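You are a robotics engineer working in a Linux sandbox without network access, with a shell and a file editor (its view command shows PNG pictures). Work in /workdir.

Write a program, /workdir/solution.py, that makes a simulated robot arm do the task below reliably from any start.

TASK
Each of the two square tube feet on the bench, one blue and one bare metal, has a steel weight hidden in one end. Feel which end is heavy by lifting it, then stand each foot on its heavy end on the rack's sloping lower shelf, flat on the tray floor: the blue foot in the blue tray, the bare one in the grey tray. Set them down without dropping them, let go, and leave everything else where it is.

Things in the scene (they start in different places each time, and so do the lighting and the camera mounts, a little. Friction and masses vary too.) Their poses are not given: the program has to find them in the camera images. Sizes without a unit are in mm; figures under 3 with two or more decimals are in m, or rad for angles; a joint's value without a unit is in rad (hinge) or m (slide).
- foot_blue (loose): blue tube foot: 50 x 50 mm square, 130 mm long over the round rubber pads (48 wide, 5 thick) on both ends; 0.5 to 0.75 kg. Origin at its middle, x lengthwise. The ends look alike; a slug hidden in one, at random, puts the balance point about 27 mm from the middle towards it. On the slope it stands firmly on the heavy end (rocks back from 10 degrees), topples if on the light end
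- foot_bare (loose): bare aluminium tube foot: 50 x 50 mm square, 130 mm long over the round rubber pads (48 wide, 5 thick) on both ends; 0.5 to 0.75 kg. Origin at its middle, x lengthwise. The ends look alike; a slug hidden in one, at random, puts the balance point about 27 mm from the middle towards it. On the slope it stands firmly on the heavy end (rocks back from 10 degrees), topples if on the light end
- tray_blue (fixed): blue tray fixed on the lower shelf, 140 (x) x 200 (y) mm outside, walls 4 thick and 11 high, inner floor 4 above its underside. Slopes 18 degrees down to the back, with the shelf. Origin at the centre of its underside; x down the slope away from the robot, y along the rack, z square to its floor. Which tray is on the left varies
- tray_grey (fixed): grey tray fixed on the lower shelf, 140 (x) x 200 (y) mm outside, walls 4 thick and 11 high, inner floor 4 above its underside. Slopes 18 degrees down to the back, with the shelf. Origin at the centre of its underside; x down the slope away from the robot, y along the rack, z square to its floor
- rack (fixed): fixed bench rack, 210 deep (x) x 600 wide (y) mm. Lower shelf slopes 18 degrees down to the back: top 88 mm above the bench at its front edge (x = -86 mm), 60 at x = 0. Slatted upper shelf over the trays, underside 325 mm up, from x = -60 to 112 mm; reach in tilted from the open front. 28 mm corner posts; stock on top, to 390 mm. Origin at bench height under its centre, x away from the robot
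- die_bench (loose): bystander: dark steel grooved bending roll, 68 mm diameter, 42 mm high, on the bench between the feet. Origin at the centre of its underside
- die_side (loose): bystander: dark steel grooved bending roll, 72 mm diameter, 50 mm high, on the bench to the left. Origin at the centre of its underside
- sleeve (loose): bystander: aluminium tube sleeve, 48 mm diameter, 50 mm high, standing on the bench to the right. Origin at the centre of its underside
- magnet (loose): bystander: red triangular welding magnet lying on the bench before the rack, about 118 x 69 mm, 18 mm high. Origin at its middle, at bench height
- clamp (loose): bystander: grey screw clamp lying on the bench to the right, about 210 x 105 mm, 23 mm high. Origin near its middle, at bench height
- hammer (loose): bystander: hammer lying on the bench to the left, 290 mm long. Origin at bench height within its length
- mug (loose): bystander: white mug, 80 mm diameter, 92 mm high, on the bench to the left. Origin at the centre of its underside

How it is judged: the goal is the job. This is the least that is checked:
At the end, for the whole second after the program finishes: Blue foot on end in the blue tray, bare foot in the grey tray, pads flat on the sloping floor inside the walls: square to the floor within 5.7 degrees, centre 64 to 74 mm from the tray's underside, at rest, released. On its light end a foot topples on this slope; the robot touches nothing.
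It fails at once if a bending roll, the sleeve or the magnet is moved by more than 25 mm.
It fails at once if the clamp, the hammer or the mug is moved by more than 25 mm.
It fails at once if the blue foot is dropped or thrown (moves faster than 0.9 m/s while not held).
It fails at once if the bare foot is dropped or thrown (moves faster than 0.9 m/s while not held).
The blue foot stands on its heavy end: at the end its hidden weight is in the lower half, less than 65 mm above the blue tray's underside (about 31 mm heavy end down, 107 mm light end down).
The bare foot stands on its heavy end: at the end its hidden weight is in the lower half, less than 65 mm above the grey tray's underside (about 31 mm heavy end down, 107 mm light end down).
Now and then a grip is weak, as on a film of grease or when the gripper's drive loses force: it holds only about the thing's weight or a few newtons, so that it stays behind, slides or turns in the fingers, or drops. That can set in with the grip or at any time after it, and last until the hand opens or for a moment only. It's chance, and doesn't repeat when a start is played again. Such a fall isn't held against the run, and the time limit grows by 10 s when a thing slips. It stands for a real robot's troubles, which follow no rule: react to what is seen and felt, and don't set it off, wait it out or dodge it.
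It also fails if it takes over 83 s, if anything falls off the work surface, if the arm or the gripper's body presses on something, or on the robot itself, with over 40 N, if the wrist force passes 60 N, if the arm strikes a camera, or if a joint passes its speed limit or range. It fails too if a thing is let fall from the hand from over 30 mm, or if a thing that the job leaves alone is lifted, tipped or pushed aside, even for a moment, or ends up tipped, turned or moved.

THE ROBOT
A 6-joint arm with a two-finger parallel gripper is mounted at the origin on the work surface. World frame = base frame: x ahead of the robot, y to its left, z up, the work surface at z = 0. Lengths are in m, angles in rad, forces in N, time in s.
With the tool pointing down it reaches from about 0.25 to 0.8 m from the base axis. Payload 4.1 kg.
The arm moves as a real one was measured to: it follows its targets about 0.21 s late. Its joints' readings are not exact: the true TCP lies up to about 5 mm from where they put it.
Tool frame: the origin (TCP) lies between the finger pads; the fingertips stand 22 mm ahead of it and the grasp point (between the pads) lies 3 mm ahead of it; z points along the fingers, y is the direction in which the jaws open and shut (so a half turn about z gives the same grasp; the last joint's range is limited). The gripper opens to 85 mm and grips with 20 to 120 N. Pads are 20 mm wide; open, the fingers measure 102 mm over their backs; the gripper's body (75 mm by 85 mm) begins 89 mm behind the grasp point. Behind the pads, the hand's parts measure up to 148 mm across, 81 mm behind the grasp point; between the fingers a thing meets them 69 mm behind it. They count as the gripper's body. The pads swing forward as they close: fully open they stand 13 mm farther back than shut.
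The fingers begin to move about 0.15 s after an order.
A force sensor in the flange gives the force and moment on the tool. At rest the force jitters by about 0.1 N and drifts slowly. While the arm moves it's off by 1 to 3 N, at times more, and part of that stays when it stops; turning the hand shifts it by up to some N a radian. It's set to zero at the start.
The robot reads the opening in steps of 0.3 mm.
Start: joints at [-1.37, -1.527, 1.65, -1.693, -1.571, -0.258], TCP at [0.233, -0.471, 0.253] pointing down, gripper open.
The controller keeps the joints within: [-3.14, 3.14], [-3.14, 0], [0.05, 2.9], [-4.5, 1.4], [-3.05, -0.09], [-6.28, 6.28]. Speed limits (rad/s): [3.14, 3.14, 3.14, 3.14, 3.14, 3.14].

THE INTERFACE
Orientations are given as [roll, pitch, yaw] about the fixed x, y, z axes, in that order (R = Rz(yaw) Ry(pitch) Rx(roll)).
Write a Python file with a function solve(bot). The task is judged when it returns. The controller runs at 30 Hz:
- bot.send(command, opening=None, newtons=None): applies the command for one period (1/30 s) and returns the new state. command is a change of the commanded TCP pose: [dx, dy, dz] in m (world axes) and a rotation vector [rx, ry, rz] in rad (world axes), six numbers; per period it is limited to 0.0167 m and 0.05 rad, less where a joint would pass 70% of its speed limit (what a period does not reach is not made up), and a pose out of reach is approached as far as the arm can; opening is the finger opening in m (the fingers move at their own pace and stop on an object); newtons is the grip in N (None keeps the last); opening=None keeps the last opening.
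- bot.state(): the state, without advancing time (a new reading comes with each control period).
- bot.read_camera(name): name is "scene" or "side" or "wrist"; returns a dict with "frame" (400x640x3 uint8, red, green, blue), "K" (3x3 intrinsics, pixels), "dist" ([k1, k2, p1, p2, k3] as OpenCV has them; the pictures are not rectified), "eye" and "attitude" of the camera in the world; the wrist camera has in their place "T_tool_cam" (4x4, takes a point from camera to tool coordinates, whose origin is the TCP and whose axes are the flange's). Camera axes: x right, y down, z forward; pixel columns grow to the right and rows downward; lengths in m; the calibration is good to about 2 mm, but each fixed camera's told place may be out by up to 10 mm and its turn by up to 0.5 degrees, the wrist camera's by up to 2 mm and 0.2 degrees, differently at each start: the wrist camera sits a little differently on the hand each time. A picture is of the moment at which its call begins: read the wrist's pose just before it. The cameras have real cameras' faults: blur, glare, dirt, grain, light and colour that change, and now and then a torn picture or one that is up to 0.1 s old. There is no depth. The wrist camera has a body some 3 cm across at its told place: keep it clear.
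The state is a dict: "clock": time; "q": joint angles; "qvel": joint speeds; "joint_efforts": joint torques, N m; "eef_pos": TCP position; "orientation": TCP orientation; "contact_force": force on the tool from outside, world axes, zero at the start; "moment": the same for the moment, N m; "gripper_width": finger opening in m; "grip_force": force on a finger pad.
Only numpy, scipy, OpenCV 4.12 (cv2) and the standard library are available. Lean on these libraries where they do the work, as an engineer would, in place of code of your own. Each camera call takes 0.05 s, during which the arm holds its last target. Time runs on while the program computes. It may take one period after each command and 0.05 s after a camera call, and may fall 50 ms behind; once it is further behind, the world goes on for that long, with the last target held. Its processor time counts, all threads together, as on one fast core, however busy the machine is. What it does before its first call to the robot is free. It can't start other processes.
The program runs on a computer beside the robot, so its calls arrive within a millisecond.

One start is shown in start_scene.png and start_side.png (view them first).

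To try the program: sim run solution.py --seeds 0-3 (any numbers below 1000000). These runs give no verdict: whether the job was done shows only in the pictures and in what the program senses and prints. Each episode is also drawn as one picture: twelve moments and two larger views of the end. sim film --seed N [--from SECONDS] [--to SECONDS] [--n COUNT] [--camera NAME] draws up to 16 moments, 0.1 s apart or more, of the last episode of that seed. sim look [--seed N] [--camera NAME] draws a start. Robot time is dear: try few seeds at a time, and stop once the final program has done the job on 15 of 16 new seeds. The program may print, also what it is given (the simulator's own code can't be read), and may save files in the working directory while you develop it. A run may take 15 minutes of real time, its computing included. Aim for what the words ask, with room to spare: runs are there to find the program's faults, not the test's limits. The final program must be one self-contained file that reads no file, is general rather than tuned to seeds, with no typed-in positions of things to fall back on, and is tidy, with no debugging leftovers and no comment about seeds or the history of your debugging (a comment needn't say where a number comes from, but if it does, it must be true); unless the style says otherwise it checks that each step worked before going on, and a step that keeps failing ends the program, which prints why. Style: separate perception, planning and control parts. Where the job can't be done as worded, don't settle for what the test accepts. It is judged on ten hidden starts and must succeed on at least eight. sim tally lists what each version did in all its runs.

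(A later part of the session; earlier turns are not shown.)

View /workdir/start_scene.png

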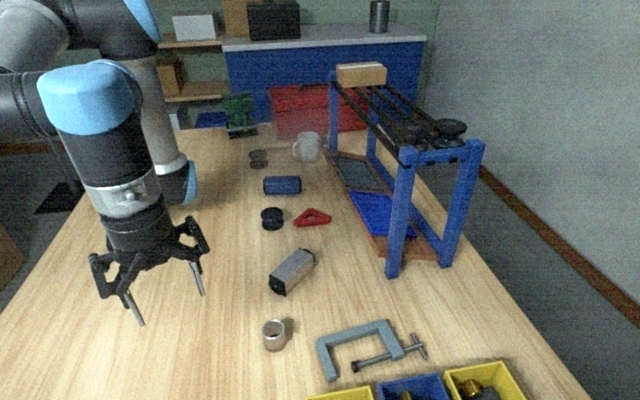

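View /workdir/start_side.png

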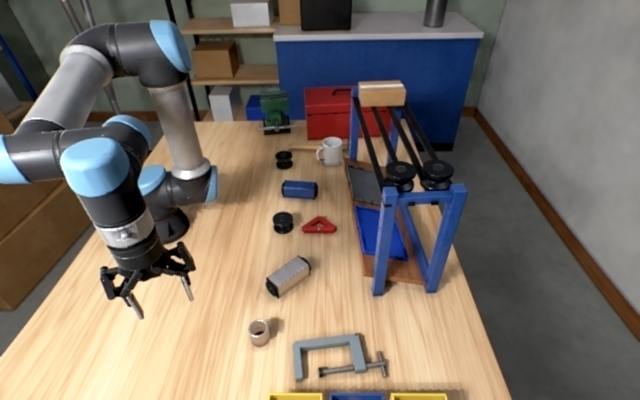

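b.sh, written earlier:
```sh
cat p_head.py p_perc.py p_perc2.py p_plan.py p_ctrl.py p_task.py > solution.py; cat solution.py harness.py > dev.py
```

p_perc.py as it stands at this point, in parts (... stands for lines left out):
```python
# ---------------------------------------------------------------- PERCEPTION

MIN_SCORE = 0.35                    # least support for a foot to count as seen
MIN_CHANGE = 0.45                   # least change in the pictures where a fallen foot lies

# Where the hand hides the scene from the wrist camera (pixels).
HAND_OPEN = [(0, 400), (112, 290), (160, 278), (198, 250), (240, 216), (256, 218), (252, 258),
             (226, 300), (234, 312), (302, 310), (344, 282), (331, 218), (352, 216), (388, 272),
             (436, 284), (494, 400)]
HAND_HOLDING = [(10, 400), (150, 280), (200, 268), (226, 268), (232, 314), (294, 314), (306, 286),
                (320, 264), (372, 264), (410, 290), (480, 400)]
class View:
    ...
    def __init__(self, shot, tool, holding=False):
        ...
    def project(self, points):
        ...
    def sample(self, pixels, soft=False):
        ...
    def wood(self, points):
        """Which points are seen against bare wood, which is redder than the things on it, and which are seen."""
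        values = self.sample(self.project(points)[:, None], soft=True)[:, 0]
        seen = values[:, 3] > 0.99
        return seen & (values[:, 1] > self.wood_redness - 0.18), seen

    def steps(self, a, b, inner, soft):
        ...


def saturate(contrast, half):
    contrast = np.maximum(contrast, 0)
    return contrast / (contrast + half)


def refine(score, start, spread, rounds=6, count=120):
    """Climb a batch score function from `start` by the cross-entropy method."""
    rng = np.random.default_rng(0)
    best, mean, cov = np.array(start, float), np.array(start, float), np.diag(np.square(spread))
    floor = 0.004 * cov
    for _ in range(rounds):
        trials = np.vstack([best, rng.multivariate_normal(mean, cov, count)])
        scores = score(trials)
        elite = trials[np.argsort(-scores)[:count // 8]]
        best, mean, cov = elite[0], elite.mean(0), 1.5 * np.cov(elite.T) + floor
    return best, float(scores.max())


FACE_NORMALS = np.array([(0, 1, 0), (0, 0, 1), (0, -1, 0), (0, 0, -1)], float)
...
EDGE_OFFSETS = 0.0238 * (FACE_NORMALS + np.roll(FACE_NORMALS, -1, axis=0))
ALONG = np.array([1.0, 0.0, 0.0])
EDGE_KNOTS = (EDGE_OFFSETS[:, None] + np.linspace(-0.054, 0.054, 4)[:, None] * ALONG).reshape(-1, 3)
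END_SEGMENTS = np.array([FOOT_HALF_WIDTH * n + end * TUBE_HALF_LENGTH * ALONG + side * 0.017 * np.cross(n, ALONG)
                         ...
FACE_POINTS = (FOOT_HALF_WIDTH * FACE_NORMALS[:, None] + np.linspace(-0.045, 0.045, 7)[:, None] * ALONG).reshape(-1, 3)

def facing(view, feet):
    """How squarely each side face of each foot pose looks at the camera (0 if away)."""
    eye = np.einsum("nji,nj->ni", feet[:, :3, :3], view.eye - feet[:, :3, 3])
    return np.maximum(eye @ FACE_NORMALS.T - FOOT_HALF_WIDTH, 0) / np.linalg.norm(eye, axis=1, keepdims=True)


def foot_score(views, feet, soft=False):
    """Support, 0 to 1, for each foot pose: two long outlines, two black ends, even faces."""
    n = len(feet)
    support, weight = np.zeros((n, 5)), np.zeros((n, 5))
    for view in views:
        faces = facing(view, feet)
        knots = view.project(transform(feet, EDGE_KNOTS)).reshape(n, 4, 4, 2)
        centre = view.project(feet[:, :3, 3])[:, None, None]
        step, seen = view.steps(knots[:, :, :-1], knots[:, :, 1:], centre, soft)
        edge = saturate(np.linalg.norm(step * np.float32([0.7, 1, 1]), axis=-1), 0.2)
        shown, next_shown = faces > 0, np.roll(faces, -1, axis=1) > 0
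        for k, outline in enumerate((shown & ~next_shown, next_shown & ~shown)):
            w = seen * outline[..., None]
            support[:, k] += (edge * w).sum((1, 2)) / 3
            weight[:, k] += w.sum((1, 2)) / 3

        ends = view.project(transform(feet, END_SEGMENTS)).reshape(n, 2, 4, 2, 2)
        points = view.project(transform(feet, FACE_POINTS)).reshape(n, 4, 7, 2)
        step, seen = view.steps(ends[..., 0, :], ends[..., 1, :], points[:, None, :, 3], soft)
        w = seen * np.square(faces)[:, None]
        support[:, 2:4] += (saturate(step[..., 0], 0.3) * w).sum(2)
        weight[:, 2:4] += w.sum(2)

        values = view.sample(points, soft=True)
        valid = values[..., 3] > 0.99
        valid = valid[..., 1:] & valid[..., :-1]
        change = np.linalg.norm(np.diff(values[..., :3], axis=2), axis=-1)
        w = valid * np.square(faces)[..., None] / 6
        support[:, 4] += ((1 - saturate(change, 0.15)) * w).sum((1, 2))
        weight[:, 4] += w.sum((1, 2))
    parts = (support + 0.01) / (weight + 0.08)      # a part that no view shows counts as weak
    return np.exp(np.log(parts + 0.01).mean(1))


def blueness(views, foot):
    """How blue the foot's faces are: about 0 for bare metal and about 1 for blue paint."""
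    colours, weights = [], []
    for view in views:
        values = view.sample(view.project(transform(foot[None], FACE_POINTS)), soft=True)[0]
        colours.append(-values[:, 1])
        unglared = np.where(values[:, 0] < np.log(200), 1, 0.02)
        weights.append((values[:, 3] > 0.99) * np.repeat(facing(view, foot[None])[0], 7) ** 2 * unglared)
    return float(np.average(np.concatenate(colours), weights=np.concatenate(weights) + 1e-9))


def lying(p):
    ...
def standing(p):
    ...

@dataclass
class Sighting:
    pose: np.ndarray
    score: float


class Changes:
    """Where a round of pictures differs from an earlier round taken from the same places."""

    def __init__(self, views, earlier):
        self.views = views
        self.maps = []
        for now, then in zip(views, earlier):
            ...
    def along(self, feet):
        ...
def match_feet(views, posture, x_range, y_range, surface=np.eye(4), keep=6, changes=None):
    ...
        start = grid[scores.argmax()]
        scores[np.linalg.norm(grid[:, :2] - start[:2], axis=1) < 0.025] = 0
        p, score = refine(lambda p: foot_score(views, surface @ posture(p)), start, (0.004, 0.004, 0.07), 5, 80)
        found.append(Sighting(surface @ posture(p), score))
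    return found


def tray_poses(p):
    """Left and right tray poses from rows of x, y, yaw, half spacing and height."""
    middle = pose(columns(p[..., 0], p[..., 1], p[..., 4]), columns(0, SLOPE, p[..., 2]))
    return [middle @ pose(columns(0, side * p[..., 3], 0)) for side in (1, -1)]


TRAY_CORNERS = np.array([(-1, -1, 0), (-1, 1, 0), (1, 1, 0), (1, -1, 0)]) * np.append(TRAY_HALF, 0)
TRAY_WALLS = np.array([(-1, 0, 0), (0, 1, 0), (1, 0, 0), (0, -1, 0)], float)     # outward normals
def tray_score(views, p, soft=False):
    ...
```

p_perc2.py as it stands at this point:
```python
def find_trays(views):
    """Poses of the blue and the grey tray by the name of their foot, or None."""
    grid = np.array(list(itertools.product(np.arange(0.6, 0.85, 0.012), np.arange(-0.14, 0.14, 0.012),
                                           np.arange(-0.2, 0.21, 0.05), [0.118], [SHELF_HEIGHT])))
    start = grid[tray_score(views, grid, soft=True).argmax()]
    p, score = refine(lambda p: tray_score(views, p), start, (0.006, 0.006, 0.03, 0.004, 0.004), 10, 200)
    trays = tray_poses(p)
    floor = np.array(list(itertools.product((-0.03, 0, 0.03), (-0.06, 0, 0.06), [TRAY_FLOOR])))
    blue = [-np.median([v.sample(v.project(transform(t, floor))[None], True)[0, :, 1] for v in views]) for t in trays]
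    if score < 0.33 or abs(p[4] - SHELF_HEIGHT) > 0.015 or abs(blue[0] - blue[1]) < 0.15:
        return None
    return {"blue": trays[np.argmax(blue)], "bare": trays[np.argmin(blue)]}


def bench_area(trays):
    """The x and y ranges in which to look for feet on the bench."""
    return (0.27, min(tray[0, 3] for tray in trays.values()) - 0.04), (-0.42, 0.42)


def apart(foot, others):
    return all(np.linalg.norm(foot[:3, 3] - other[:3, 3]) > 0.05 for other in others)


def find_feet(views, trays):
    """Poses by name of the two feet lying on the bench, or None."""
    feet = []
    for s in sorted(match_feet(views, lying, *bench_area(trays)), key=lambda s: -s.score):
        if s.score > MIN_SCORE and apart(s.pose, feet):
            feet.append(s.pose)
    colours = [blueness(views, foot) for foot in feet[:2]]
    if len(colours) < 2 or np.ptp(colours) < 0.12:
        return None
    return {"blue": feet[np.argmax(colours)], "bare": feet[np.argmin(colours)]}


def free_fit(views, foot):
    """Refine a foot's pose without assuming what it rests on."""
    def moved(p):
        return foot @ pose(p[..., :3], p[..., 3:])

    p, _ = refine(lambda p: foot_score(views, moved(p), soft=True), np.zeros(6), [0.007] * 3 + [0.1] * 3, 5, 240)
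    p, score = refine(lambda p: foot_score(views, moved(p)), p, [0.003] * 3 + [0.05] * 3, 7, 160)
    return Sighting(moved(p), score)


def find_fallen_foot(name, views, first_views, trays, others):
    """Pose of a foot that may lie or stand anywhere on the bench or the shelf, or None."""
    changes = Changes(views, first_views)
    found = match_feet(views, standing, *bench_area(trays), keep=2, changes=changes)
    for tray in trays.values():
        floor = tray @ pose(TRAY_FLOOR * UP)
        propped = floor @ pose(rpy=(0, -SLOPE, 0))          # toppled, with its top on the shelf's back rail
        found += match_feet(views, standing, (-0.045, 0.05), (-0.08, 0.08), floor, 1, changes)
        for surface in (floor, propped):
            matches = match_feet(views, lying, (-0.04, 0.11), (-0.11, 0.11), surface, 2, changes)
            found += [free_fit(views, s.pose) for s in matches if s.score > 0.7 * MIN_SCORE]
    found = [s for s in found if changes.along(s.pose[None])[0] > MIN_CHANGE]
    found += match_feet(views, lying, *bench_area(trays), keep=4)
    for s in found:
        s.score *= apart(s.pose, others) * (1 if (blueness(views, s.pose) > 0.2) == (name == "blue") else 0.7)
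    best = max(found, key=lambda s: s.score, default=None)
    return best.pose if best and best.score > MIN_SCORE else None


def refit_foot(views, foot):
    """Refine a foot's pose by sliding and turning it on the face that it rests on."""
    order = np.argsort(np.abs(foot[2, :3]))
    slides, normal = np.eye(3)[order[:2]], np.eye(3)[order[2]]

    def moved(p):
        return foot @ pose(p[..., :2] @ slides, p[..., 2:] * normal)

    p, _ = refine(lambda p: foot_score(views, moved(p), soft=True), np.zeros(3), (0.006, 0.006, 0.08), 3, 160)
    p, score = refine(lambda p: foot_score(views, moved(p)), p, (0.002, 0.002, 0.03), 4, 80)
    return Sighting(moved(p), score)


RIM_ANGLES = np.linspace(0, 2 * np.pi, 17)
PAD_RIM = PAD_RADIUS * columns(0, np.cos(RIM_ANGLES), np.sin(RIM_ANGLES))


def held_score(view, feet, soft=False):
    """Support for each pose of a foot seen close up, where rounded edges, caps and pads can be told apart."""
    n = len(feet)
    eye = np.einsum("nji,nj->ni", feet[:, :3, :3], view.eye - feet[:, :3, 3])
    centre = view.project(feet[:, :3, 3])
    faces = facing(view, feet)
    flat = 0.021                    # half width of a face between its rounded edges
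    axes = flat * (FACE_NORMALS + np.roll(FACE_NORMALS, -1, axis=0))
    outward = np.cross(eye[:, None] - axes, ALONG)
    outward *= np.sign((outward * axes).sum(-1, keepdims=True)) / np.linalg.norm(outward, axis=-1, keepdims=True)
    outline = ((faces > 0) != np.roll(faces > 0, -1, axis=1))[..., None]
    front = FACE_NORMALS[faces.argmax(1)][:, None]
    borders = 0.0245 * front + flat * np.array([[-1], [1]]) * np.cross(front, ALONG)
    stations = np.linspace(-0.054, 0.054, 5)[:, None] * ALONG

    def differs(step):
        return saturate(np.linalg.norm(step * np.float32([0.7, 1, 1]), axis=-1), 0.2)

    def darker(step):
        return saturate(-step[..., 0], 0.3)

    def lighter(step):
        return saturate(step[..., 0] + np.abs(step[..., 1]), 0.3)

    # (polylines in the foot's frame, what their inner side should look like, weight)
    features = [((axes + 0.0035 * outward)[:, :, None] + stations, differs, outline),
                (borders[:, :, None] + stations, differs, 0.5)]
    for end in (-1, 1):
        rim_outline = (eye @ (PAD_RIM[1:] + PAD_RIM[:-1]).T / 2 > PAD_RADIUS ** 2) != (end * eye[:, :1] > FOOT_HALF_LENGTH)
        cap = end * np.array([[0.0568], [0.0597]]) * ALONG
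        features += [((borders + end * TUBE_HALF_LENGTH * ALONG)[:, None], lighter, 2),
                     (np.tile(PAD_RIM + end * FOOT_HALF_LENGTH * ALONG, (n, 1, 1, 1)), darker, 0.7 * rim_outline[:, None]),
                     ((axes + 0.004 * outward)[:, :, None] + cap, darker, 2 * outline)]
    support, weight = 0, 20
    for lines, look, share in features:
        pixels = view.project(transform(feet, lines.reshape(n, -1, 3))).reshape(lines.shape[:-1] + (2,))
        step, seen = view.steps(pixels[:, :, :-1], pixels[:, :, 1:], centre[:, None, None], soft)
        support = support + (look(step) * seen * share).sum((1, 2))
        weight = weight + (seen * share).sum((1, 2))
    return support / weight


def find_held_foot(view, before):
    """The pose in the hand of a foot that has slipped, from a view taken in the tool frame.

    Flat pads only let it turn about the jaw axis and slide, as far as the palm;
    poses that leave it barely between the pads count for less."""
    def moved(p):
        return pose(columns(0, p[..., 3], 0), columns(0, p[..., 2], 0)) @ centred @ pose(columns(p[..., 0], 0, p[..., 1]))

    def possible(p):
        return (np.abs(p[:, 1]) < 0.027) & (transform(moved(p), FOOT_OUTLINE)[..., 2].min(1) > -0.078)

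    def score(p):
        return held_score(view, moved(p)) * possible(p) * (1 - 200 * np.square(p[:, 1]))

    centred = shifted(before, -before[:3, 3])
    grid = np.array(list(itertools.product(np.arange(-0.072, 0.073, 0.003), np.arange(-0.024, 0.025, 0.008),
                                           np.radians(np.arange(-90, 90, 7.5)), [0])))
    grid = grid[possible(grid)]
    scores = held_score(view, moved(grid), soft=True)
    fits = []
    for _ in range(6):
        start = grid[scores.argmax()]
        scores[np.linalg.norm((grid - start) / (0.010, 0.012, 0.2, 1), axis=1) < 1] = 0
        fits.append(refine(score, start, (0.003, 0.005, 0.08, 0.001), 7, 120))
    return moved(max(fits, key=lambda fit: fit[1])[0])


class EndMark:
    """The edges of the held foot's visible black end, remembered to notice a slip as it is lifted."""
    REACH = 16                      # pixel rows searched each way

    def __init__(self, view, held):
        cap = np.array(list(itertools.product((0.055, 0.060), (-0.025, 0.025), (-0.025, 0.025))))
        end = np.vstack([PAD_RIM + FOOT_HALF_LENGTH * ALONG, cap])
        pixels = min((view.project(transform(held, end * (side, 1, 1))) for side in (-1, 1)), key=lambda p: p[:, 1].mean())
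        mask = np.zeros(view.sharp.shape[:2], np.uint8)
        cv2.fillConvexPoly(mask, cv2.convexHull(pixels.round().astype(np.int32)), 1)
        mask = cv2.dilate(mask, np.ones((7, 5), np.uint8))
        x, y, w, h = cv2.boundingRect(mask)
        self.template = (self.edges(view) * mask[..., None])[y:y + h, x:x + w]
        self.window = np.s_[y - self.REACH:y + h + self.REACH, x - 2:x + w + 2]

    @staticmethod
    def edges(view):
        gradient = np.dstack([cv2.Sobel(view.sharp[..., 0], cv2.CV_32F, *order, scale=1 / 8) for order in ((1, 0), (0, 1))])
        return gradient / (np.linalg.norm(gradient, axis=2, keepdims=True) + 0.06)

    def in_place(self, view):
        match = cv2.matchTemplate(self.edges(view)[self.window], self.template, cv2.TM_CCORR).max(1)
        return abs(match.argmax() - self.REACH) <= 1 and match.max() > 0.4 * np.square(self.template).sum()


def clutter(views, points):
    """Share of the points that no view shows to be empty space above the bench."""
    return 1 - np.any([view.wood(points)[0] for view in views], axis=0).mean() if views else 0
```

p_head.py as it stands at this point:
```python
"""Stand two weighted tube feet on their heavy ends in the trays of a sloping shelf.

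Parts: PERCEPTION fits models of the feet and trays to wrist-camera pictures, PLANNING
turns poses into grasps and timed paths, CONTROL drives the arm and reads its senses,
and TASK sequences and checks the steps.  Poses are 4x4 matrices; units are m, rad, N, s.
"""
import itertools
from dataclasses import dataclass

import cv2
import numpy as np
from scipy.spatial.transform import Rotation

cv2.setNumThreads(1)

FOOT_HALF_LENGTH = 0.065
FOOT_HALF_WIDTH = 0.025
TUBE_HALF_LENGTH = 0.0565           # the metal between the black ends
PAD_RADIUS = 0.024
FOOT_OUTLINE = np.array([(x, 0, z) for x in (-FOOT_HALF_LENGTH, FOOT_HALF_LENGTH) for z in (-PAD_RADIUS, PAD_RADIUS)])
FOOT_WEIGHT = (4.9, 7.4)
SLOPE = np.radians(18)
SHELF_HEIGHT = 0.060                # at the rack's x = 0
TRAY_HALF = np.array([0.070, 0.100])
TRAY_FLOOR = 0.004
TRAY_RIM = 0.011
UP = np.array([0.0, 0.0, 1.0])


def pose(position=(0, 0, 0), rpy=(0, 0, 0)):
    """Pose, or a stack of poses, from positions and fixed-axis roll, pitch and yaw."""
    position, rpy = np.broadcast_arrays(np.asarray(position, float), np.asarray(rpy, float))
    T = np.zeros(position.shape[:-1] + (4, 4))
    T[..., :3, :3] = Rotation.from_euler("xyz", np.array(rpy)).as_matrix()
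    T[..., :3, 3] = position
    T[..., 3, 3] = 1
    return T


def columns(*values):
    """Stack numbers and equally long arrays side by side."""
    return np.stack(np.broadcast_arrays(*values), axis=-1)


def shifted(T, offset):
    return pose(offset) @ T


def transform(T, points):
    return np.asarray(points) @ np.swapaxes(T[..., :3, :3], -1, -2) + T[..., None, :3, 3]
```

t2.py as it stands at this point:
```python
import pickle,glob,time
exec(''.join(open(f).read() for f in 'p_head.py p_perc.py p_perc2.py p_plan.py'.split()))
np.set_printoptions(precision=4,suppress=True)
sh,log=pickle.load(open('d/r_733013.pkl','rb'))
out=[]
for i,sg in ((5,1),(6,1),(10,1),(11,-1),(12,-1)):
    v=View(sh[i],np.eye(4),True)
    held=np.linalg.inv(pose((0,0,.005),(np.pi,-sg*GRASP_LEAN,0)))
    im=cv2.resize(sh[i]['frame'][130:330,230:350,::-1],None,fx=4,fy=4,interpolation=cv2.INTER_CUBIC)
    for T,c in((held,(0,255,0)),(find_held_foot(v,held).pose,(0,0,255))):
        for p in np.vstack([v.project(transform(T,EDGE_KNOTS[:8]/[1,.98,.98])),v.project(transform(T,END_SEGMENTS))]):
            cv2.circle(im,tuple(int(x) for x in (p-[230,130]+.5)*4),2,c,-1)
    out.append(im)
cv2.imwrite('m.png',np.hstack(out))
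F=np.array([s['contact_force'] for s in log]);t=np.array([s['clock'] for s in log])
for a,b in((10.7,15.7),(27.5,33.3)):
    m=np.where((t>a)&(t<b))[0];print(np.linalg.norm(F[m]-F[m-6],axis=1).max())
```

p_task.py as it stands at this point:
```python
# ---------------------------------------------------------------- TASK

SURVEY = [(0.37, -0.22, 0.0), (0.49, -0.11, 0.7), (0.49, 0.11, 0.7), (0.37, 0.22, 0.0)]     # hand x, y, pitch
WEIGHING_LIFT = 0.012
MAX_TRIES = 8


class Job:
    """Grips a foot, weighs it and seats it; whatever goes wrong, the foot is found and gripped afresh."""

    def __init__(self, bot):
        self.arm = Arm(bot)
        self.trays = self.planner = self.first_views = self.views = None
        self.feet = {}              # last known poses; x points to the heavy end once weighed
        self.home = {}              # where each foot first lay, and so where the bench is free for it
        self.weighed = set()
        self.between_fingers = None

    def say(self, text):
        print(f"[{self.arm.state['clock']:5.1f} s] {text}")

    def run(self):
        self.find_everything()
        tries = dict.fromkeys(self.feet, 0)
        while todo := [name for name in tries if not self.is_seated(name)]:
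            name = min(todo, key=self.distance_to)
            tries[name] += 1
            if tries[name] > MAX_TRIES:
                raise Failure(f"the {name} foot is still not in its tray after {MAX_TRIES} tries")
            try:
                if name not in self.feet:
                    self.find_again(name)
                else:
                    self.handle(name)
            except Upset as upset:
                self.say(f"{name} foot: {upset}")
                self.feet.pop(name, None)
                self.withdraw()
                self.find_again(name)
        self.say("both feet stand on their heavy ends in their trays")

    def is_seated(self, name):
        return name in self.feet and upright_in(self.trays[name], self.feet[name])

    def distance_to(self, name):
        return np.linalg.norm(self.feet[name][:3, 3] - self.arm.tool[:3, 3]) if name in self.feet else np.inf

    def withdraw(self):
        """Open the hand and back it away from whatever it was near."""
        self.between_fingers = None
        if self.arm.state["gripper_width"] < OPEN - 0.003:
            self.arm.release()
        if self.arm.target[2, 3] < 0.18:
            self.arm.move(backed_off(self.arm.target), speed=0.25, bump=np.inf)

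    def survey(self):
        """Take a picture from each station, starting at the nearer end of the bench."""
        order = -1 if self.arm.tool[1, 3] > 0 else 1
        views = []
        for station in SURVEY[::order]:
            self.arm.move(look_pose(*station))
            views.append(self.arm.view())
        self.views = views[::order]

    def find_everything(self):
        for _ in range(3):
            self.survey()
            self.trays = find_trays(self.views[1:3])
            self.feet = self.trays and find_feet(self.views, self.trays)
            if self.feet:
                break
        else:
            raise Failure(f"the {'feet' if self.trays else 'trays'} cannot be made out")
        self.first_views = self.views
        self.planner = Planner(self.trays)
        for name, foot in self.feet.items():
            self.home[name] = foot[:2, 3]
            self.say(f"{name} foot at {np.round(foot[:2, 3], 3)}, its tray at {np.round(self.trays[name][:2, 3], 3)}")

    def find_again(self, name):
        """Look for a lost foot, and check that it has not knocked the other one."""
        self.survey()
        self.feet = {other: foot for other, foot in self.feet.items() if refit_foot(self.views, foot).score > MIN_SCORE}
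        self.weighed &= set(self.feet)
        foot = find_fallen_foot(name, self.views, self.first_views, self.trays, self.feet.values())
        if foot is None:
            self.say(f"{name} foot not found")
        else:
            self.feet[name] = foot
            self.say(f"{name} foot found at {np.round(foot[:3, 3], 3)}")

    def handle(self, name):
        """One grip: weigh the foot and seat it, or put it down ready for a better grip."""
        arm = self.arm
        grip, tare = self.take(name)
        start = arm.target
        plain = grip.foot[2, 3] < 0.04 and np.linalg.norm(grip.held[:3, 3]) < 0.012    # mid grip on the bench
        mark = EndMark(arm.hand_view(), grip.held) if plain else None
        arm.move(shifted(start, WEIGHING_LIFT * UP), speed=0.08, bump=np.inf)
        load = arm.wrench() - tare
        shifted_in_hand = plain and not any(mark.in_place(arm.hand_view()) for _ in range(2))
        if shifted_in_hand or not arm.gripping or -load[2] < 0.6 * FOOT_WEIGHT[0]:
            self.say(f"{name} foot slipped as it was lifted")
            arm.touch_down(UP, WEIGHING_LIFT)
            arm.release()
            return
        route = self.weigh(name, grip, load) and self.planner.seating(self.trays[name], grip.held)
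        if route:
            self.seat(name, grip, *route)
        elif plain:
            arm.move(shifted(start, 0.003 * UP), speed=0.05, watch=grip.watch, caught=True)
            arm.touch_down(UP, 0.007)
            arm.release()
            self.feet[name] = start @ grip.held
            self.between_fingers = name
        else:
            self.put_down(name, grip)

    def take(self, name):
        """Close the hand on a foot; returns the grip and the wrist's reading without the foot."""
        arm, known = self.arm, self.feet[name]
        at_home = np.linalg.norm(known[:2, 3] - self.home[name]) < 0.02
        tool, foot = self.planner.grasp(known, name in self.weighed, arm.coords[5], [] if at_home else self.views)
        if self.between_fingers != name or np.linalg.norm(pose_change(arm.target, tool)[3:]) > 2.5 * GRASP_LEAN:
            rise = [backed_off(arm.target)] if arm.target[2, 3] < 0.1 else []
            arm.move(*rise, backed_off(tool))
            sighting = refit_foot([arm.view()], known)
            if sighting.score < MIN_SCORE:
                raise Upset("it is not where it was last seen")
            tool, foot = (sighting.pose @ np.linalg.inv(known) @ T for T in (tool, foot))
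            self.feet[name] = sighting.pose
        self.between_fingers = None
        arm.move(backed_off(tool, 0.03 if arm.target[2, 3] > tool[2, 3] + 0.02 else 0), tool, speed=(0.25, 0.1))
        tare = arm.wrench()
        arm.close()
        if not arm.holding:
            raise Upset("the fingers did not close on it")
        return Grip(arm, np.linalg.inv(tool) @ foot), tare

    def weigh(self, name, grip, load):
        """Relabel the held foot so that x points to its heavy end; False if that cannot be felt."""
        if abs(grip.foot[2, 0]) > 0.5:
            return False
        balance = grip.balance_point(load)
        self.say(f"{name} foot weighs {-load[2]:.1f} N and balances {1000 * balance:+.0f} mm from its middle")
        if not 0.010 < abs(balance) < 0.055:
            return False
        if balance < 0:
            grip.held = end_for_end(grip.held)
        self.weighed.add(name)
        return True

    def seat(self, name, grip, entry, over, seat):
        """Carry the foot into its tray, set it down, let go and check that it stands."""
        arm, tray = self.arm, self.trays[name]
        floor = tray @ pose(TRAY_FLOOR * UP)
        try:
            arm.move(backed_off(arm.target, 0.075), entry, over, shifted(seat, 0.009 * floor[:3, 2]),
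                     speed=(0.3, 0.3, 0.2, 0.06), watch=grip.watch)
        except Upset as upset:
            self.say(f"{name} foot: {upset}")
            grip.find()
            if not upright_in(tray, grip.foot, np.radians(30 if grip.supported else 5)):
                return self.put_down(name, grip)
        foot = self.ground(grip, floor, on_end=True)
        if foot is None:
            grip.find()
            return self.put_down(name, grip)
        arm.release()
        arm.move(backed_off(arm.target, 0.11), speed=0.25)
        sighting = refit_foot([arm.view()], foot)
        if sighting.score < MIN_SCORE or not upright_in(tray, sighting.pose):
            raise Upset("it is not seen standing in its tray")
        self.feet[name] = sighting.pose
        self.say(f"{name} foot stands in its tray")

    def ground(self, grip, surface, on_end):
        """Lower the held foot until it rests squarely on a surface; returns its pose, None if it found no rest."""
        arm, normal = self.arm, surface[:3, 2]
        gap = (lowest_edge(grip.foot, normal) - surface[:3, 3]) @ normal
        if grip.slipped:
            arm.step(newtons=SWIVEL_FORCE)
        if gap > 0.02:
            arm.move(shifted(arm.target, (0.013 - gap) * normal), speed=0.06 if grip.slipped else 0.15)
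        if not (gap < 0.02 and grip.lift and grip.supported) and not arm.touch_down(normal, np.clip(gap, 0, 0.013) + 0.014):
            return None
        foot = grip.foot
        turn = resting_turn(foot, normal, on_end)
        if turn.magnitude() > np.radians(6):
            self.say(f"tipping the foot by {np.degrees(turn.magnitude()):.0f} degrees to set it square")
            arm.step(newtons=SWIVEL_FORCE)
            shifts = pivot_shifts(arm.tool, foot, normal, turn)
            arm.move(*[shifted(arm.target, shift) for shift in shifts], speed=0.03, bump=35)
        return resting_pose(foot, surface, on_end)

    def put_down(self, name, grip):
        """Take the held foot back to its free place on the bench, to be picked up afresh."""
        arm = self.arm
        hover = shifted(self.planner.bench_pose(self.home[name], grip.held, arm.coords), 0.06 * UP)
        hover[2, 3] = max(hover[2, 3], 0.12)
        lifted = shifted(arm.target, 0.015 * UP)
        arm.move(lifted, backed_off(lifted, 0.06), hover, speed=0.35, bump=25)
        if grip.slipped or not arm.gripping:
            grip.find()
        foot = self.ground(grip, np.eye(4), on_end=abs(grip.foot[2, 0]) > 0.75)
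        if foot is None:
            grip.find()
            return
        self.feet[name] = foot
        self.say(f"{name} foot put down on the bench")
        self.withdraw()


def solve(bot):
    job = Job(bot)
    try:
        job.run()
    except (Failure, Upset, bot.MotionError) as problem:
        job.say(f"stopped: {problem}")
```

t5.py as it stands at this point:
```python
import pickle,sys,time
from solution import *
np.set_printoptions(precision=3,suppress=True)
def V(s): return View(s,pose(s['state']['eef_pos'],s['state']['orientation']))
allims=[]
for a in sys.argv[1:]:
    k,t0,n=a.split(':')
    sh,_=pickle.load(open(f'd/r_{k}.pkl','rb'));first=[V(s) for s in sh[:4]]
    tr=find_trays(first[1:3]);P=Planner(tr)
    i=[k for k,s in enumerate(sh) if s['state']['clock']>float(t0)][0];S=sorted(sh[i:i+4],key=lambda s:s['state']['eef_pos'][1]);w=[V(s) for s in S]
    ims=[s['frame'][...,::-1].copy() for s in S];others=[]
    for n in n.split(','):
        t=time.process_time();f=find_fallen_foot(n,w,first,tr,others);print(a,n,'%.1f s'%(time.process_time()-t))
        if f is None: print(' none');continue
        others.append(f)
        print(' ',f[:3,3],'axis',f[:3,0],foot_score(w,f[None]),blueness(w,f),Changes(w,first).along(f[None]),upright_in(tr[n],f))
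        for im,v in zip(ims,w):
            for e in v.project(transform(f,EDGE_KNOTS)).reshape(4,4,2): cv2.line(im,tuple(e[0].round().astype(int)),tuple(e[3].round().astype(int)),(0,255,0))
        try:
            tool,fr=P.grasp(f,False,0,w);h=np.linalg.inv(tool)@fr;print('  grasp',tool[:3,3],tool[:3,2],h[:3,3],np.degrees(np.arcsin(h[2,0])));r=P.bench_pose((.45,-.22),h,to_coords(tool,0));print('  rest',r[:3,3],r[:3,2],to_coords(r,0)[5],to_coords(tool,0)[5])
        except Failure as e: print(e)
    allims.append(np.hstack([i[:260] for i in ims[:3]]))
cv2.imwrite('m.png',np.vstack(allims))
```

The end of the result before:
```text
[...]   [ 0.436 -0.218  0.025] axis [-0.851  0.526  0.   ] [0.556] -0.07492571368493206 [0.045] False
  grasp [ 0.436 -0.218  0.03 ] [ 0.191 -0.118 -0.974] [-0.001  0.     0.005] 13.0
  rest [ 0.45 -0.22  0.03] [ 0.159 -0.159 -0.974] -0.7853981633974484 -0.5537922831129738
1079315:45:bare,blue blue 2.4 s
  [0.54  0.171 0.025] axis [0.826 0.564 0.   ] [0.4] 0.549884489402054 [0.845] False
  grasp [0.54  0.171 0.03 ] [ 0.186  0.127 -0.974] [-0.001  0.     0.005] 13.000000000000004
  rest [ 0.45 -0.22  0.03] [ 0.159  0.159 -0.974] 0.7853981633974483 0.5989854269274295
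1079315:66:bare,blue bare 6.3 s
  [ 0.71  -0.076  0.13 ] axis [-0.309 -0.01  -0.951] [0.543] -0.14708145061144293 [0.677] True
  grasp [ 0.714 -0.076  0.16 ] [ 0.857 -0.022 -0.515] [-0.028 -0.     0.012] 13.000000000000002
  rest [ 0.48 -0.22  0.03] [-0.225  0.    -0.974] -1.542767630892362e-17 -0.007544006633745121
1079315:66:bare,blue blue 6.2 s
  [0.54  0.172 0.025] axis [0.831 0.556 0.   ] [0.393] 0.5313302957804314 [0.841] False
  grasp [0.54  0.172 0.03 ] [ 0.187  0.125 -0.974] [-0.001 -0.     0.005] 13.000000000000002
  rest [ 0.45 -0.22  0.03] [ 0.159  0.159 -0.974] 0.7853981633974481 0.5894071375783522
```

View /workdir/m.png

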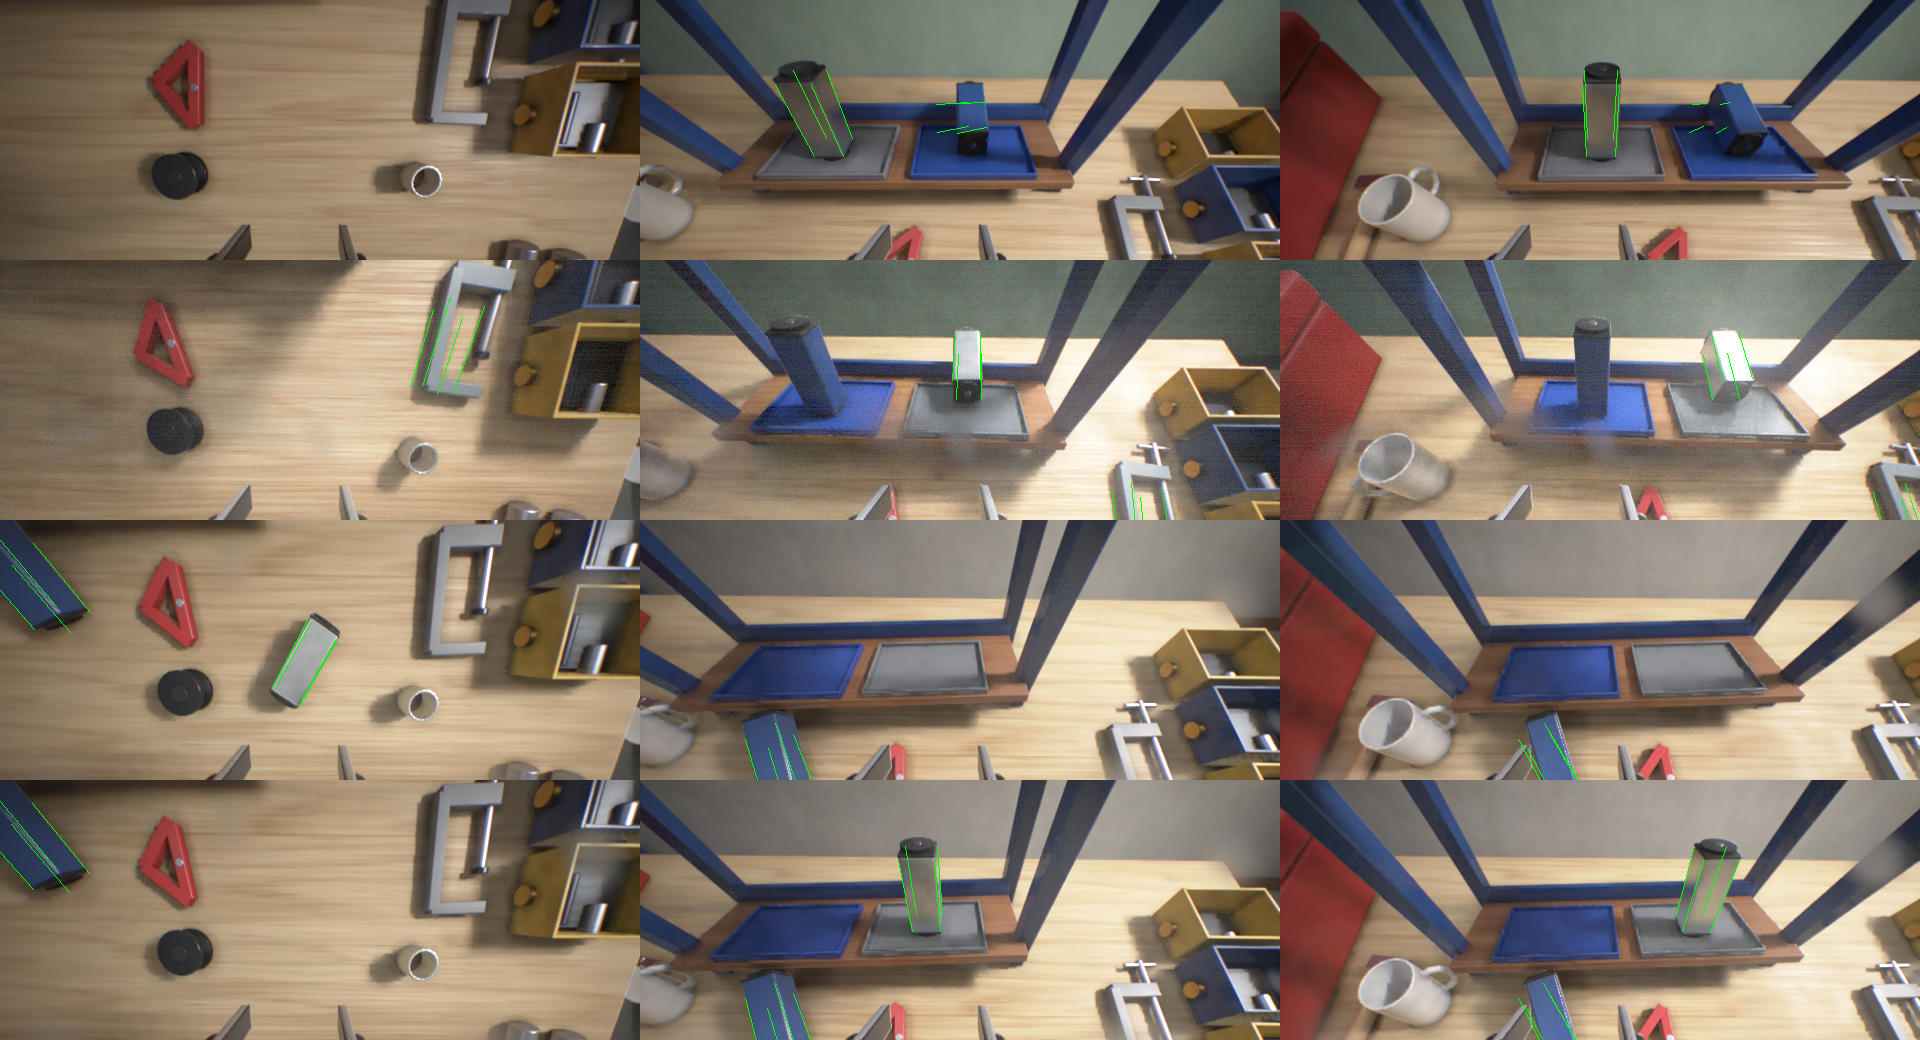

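```bash
cd /workdir; python3 - <<'E'
s=open('p_perc.py').read()
a=s.index("def foot_score");b=s.index("def blueness")
s=s[:a]+'''def outline_support(views, feet, soft):
    """Support, 0 to 1, for the two long outlines of each foot pose; an outline that no view shows counts as weak."""
    support, weight = np.full((len(feet), 2), 0.01), np.full((len(feet), 2), 0.08)
    for view in views:
        knots = view.project(transform(feet, EDGE_KNOTS)).reshape(-1, 4, 4, 2)
        step, seen = view.steps(knots[:, :, :-1], knots[:, :, 1:], view.project(feet[:, :3, 3])[:, None, None], soft)
        shown = facing(view, feet) > 0
        next_shown = np.roll(shown, -1, axis=1)
        for k, outline in enumerate((shown & ~next_shown, next_shown & ~shown)):
            w = seen * outline[..., None] / 3
            support[:, k] += (differs(step) * w).sum((1, 2))
            weight[:, k] += w.sum((1, 2))
    return support / weight


def foot_score(views, feet, soft=False):
    """Support, 0 to 1, for each foot pose: two black ends, even faces and two long outlines."""
    support, weight = np.full((len(feet), 3), 0.01), np.full((len(feet), 3), 0.08)
    for view in views:
        faces = np.square(facing(view, feet))
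        ends = view.project(transform(feet, END_SEGMENTS)).reshape(-1, 2, 4, 2, 2)
        points = view.project(transform(feet, FACE_POINTS)).reshape(-1, 4, 7, 2)
        step, seen = view.steps(ends[..., 0, :], ends[..., 1, :], points[:, None, :, 3], soft)
        w = seen * faces[:, None]
        support[:, :2] += (saturate(step[..., 0], 0.3) * w).sum(2)
        weight[:, :2] += w.sum(2)

        values = view.sample(points, soft=True)
        valid = values[..., 3] > 0.99
        change = np.linalg.norm(np.diff(values[..., :3], axis=2), axis=-1)
        w = (valid[..., 1:] & valid[..., :-1]) * faces[..., None] / 6
        support[:, 2] += ((1 - saturate(change, 0.15)) * w).sum((1, 2))
        weight[:, 2] += w.sum((1, 2))
    parts = np.hstack([support / weight, outline_support(views, feet, soft)])
    return np.exp(np.log(parts + 0.01).mean(1))


'''+s[b:]
s=s.replace('''def refine(''','''def differs(step):
    return saturate(np.linalg.norm(step * np.float32([0.7, 1, 1]), axis=-1), 0.2)


def refine(''')
a=s.index("class Changes");b=s.index("def tray_poses")
s=s[:a]+'''def match_lying(views, x_range, y_range, keep):
    """The best matches for a foot lying flat on the bench."""
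    spots = np.array(list(itertools.product(np.arange(*x_range, 0.008), np.arange(*y_range, 0.008), [FOOT_HALF_WIDTH])))
    wood, seen = np.sum([view.wood(spots) for view in views], axis=0)
    grid = np.array([(x, y, yaw) for x, y, _ in spots[(seen > 0) & (2 * wood <= seen)] for yaw in np.arange(18) * np.pi / 18])
    scores = in_batches(lambda p: foot_score(views, lying(p), soft=True), grid)
    found = []
    while len(found) < keep and scores.any():
        start = grid[scores.argmax()]
        scores[np.linalg.norm(grid[:, :2] - start[:2], axis=1) < 0.025] = 0
        p, score = refine(lambda p: foot_score(views, lying(p)), start, (0.004, 0.004, 0.07), 5, 80)
        found.append(Sighting(lying(p), score))
    return found


class Changes:
    """How a round of pictures differs from an earlier round taken from the same places."""

    def __init__(self, views, earlier):
        self.views = views
        self.differences = [copy.copy(view) for view in views]
        for difference, then in zip(self.differences, earlier):
            exposure = np.median((difference.soft - then.soft)[:220:4, ::4, :3], axis=(0, 1))
            difference.sharp = difference.sharp - (then.sharp + np.append(exposure, 0).astype(np.float32)) * np.float32([1, 1, 1, 0])
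            difference.soft = cv2.GaussianBlur(difference.sharp, (0, 0), 1.5)

    def at(self, points):
        """How much the pictures changed, 0 to 1, where they show the points."""
        change, weight = 0, 1e-3
        for difference in self.differences:
            values = difference.sample(difference.project(points)[:, None], soft=True)[:, 0]
            seen = values[:, 3] > 0.99
            change = change + seen * saturate(np.linalg.norm(values[:, :3], axis=1) - 0.05, 0.12)
            weight = weight + seen
        return change / weight

    def score(self, feet, soft=False):
        """Support for a foot whose outlines were not there before."""
        return foot_score(self.views, feet, soft) * np.sqrt(outline_support(self.differences, feet, soft).min(1) / 0.6)


'''+s[b:]
s=s.replace('''def refine(''','''def in_batches(function, rows, size=2000):
    return np.concatenate([function(rows[i:i + size]) for i in range(0, len(rows), size)] + [[]])


def refine(''')
s=s.replace("MIN_CHANGE = 0.45                   # least change in the pictures where a fallen foot lies\n","")
s=s.replace("values = self.sample(self.project(points)[:, None], soft=True)[:, 0]","values = self.sample(self.project(points)[:, None], soft=True)[:, 0]")
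open('p_perc.py','w').write(s)
s=open('p_head.py').read()
open('p_head.py','w').write(s.replace("import itertools","import copy\nimport itertools"))

s=open('p_perc2.py').read()
s=s.replace('''    def differs(step):
        return saturate(np.linalg.norm(step * np.float32([0.7, 1, 1]), axis=-1), 0.2)

''','')
a=s.index("def bench_area");b=s.index("def refit_foot")
s=s[:a]+'''def distance(points, feet):
    """Distance from each point to the middle of the nearest foot."""
    return np.min([np.linalg.norm(points - foot[:3, 3], axis=-1) for foot in feet] + [np.ones(np.shape(points)[:-1])], axis=0)


def find_feet(views, trays):
    """Poses by name of the two feet lying on the bench before the rack, or None."""
    rack_front = min(tray[0, 3] for tray in trays.values()) - TRAY_HALF[0]
    feet = []
    for s in sorted(match_lying(views, (0.27, rack_front), (-0.40, 0.40), keep=6), key=lambda s: -s.score):
        if s.score > MIN_SCORE and distance(s.pose[:3, 3], feet) > 0.08:
            feet.append(s.pose)
    colours = [blueness(views, foot) for foot in feet[:2]]
    if len(colours) < 2 or np.ptp(colours) < 0.12:
        return None
    return {"blue": feet[np.argmax(colours)], "bare": feet[np.argmin(colours)]}


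FALLEN_ATTITUDES = pose(rpy=[(0, np.radians(pitch), np.radians(yaw)) for pitch in range(0, 91, 18)
                             for yaw in range(0, {0: 180, 90: 90}.get(pitch, 360), 15)])


def shelf_height(trays, points):
    """Height of points above the trays' floor; above the bench for those in front of the rack."""
    local = transform(np.linalg.inv(trays["blue"]), points)
    return np.where(local[..., 0] > -0.08, local[..., 2] - TRAY_FLOOR, points[..., 2])


def squared_up(foot, surface):
    """The nearest pose in which the foot lies or stands flat on a surface."""
    local = np.linalg.inv(surface) @ foot
    k = np.abs(local[2, :3]).argmax()
    turn = Rotation.align_vectors(UP, local[:3, k] * np.sign(local[2, k]))[0]
    local[:3, :3] = turn.as_matrix() @ local[:3, :3]
    local[2, 3] = FOOT_HALF_WIDTH if k else FOOT_HALF_LENGTH
    return surface @ local


def find_fallen_foot(name, changes, trays, home, others):
    """Pose of a foot that may have come to rest anyhow on the bench or the shelf, or None."""
    views = changes.views
    spots = np.array(list(itertools.product(np.arange(0.27, trays[name][0, 3] + 0.12, 0.01), np.arange(-0.42, 0.42, 0.01),
                                            np.arange(0.025, 0.16, 0.0125))))
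    height = shelf_height(trays, spots)
    spots = spots[(height > 0.018) & (height < 0.075) & (distance(spots, others) > 0.06)]
    spots = spots[in_batches(changes.at, spots, 30000) > 0.45]
    if name == "blue" or not len(spots):
        pass
    wood, seen = np.sum([view.wood(spots[:30000]) for view in views], axis=0)
    spots = spots[:30000][wood < seen]
    feet = (pose(spots)[:, None] @ FALLEN_ATTITUDES).reshape(-1, 4, 4)
    ends = transform(feet, [0.05 * ALONG, -0.05 * ALONG])
    resting = np.abs(shelf_height(trays, ends).min(1) - 0.022) < 0.012
    feet, ends = feet[resting], ends[resting]
    change = np.minimum(*(in_batches(changes.at, ends[:, k], 30000) for k in (0, 1)))
    feet = feet[np.argsort(-change)[:12000]]
    scores = in_batches(lambda part: changes.score(part, soft=True), feet)

    found = []
    while len(found) < 5 and scores.any():
        start = feet[scores.argmax()]
        scores[(distance(feet[:, :3, 3], [start]) < 0.025) & (np.abs(feet[:, :3, 0] @ start[:3, 0]) > 0.9)] = 0
        p, _ = refine(lambda p: changes.score(start @ pose(p[:, :3], p[:, 3:]), soft=True), np.zeros(6), [0.006] * 3 + [0.12] * 3, 4, 200)
        p, score = refine(lambda p: changes.score(start @ pose(p[:, :3], p[:, 3:])), p, [0.003] * 3 + [0.05] * 3, 6, 160)
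        found.append(Sighting(start @ pose(p[:3], p[3:]), score))
    found += match_lying(views, home[0] + np.array([-0.03, 0.03]), home[1] + np.array([-0.03, 0.03]), keep=1)
    for s in found:
        s.score *= 1 if (blueness(views, s.pose) > 0.2) == (name == "blue") else 0.7
    best = max(found, key=lambda s: s.score, default=None)
    if best is None or best.score < MIN_SCORE:
        return None
    flat = max((refit_foot(views, squared_up(best.pose, surface)) for surface in (np.eye(4), trays[name] @ pose(TRAY_FLOOR * UP))),
               key=lambda s: s.score)
    return flat.pose if flat.score > 0.9 * foot_score(views, best.pose[None])[0] else best.pose


'''.replace('''    if name == "blue" or not len(spots):
        pass
''','')+s[b:]
open('p_perc2.py','w').write(s)
s=open('p_task.py').read()
s=s.replace("find_fallen_foot(name, self.views, self.first_views, self.trays, self.feet.values())","find_fallen_foot(name, Changes(self.views, self.first_views), self.trays, self.home[name], self.feet.values())")
s=s.replace(", watch=grip.watch, caught=True)",")")
open('p_task.py','w').write(s)
s=open('t5.py').read()
s=s.replace("find_fallen_foot(n,w,first,tr,others)","find_fallen_foot(n,Changes(w,first),tr,find_feet(first,tr)[n][:2,3] if 0 else H[n],others)").replace("P=Planner(tr)","P=Planner(tr);H={k:v[:2,3] for k,v in find_feet(first,tr).items()}").replace("Changes(w,first).along(","Changes(w,first).score(")
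open('t5.py','w').write(s)
E
sh b.sh;export OPENBLAS_NUM_THREADS=1; python3 t5.py 874368:42:bare,blue 1146909:42:blue,bare 1079315:45:bare,blue 1079315:66:bare,blue
```

View /workdir/m.png

```text
874368:42:bare,blue bare 4.1 s
 none
874368:42:bare,blue blue 4.0 s
  [ 0.756 -0.139  0.101] axis [ 0.641 -0.518 -0.566] [0.461] 0.7855762997350104 [0.472] False
the foot lies where the hand cannot get at it
1146909:42:blue,bare blue 4.4 s
  [0.793 0.171 0.085] axis [ 0.309  0.917 -0.253] [0.452] 0.4641095030161346 [0.404] False
the foot lies where the hand cannot get at it
1146909:42:blue,bare bare 3.6 s
  [ 0.768 -0.146  0.084] axis [ 1.     0.009 -0.006] [0.54] -0.08476173152440392 [0.476] False
  grasp [ 0.728 -0.146  0.089] [ 0.88  -0.012 -0.474] [0.014 0.    0.038] 62.000000000000014
  rest [ 0.454 -0.216  0.105] [-0.332 -0.332 -0.883] 0.7853981633974483 0.034039311674771464
1079315:45:bare,blue bare 2.5 s
  [ 0.436 -0.218  0.025] axis [-0.852  0.524  0.   ] [0.556] -0.0750848444660437 [0.29] False
  grasp [ 0.436 -0.218  0.03 ] [ 0.192 -0.118 -0.974] [-0.001  0.     0.005] 13.000000000000005
  rest [ 0.45 -0.22  0.03] [ 0.159 -0.159 -0.974] -0.7853981633974485 -0.5517348776549732
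1079315:45:bare,blue blue 2.3 s
  [0.549 0.164 0.041] axis [0.887 0.338 0.314] [0.647] 0.5687615487997233 [0.697] False
  grasp [0.547 0.164 0.046] [ 0.491  0.17  -0.855] [-0.001  0.     0.005] 13.000000000000004
  rest [ 0.45 -0.22  0.03] [ 0.225 -0.    -0.974] 9.827185661291917e-17 0.36325967443242707
1079315:66:bare,blue bare 2.7 s
  [ 0.71  -0.076  0.13 ] axis [-0.309 -0.01  -0.951] [0.543] -0.14790965516402751 [0.471] True
  grasp [ 0.714 -0.075  0.16 ] [ 0.857 -0.029 -0.515] [-0.028  0.     0.012] 13.000000000000004
  rest [ 0.48 -0.22  0.03] [-0.225  0.    -0.974] -1.404907094818534e-17 -0.01348780118985429
1079315:66:bare,blue blue 2.5 s
  [0.548 0.164 0.042] axis [-0.889 -0.332 -0.314] [0.64] 0.5545008835066018 [0.684] False
  grasp [0.547 0.164 0.046] [ 0.487  0.18  -0.855] [-0.001  0.     0.005] 13.000000000000012
  rest [ 0.45 -0.22  0.03] [ 0.225 -0.    -0.974] 2.6592400624789313e-17 0.35757511669580266
```

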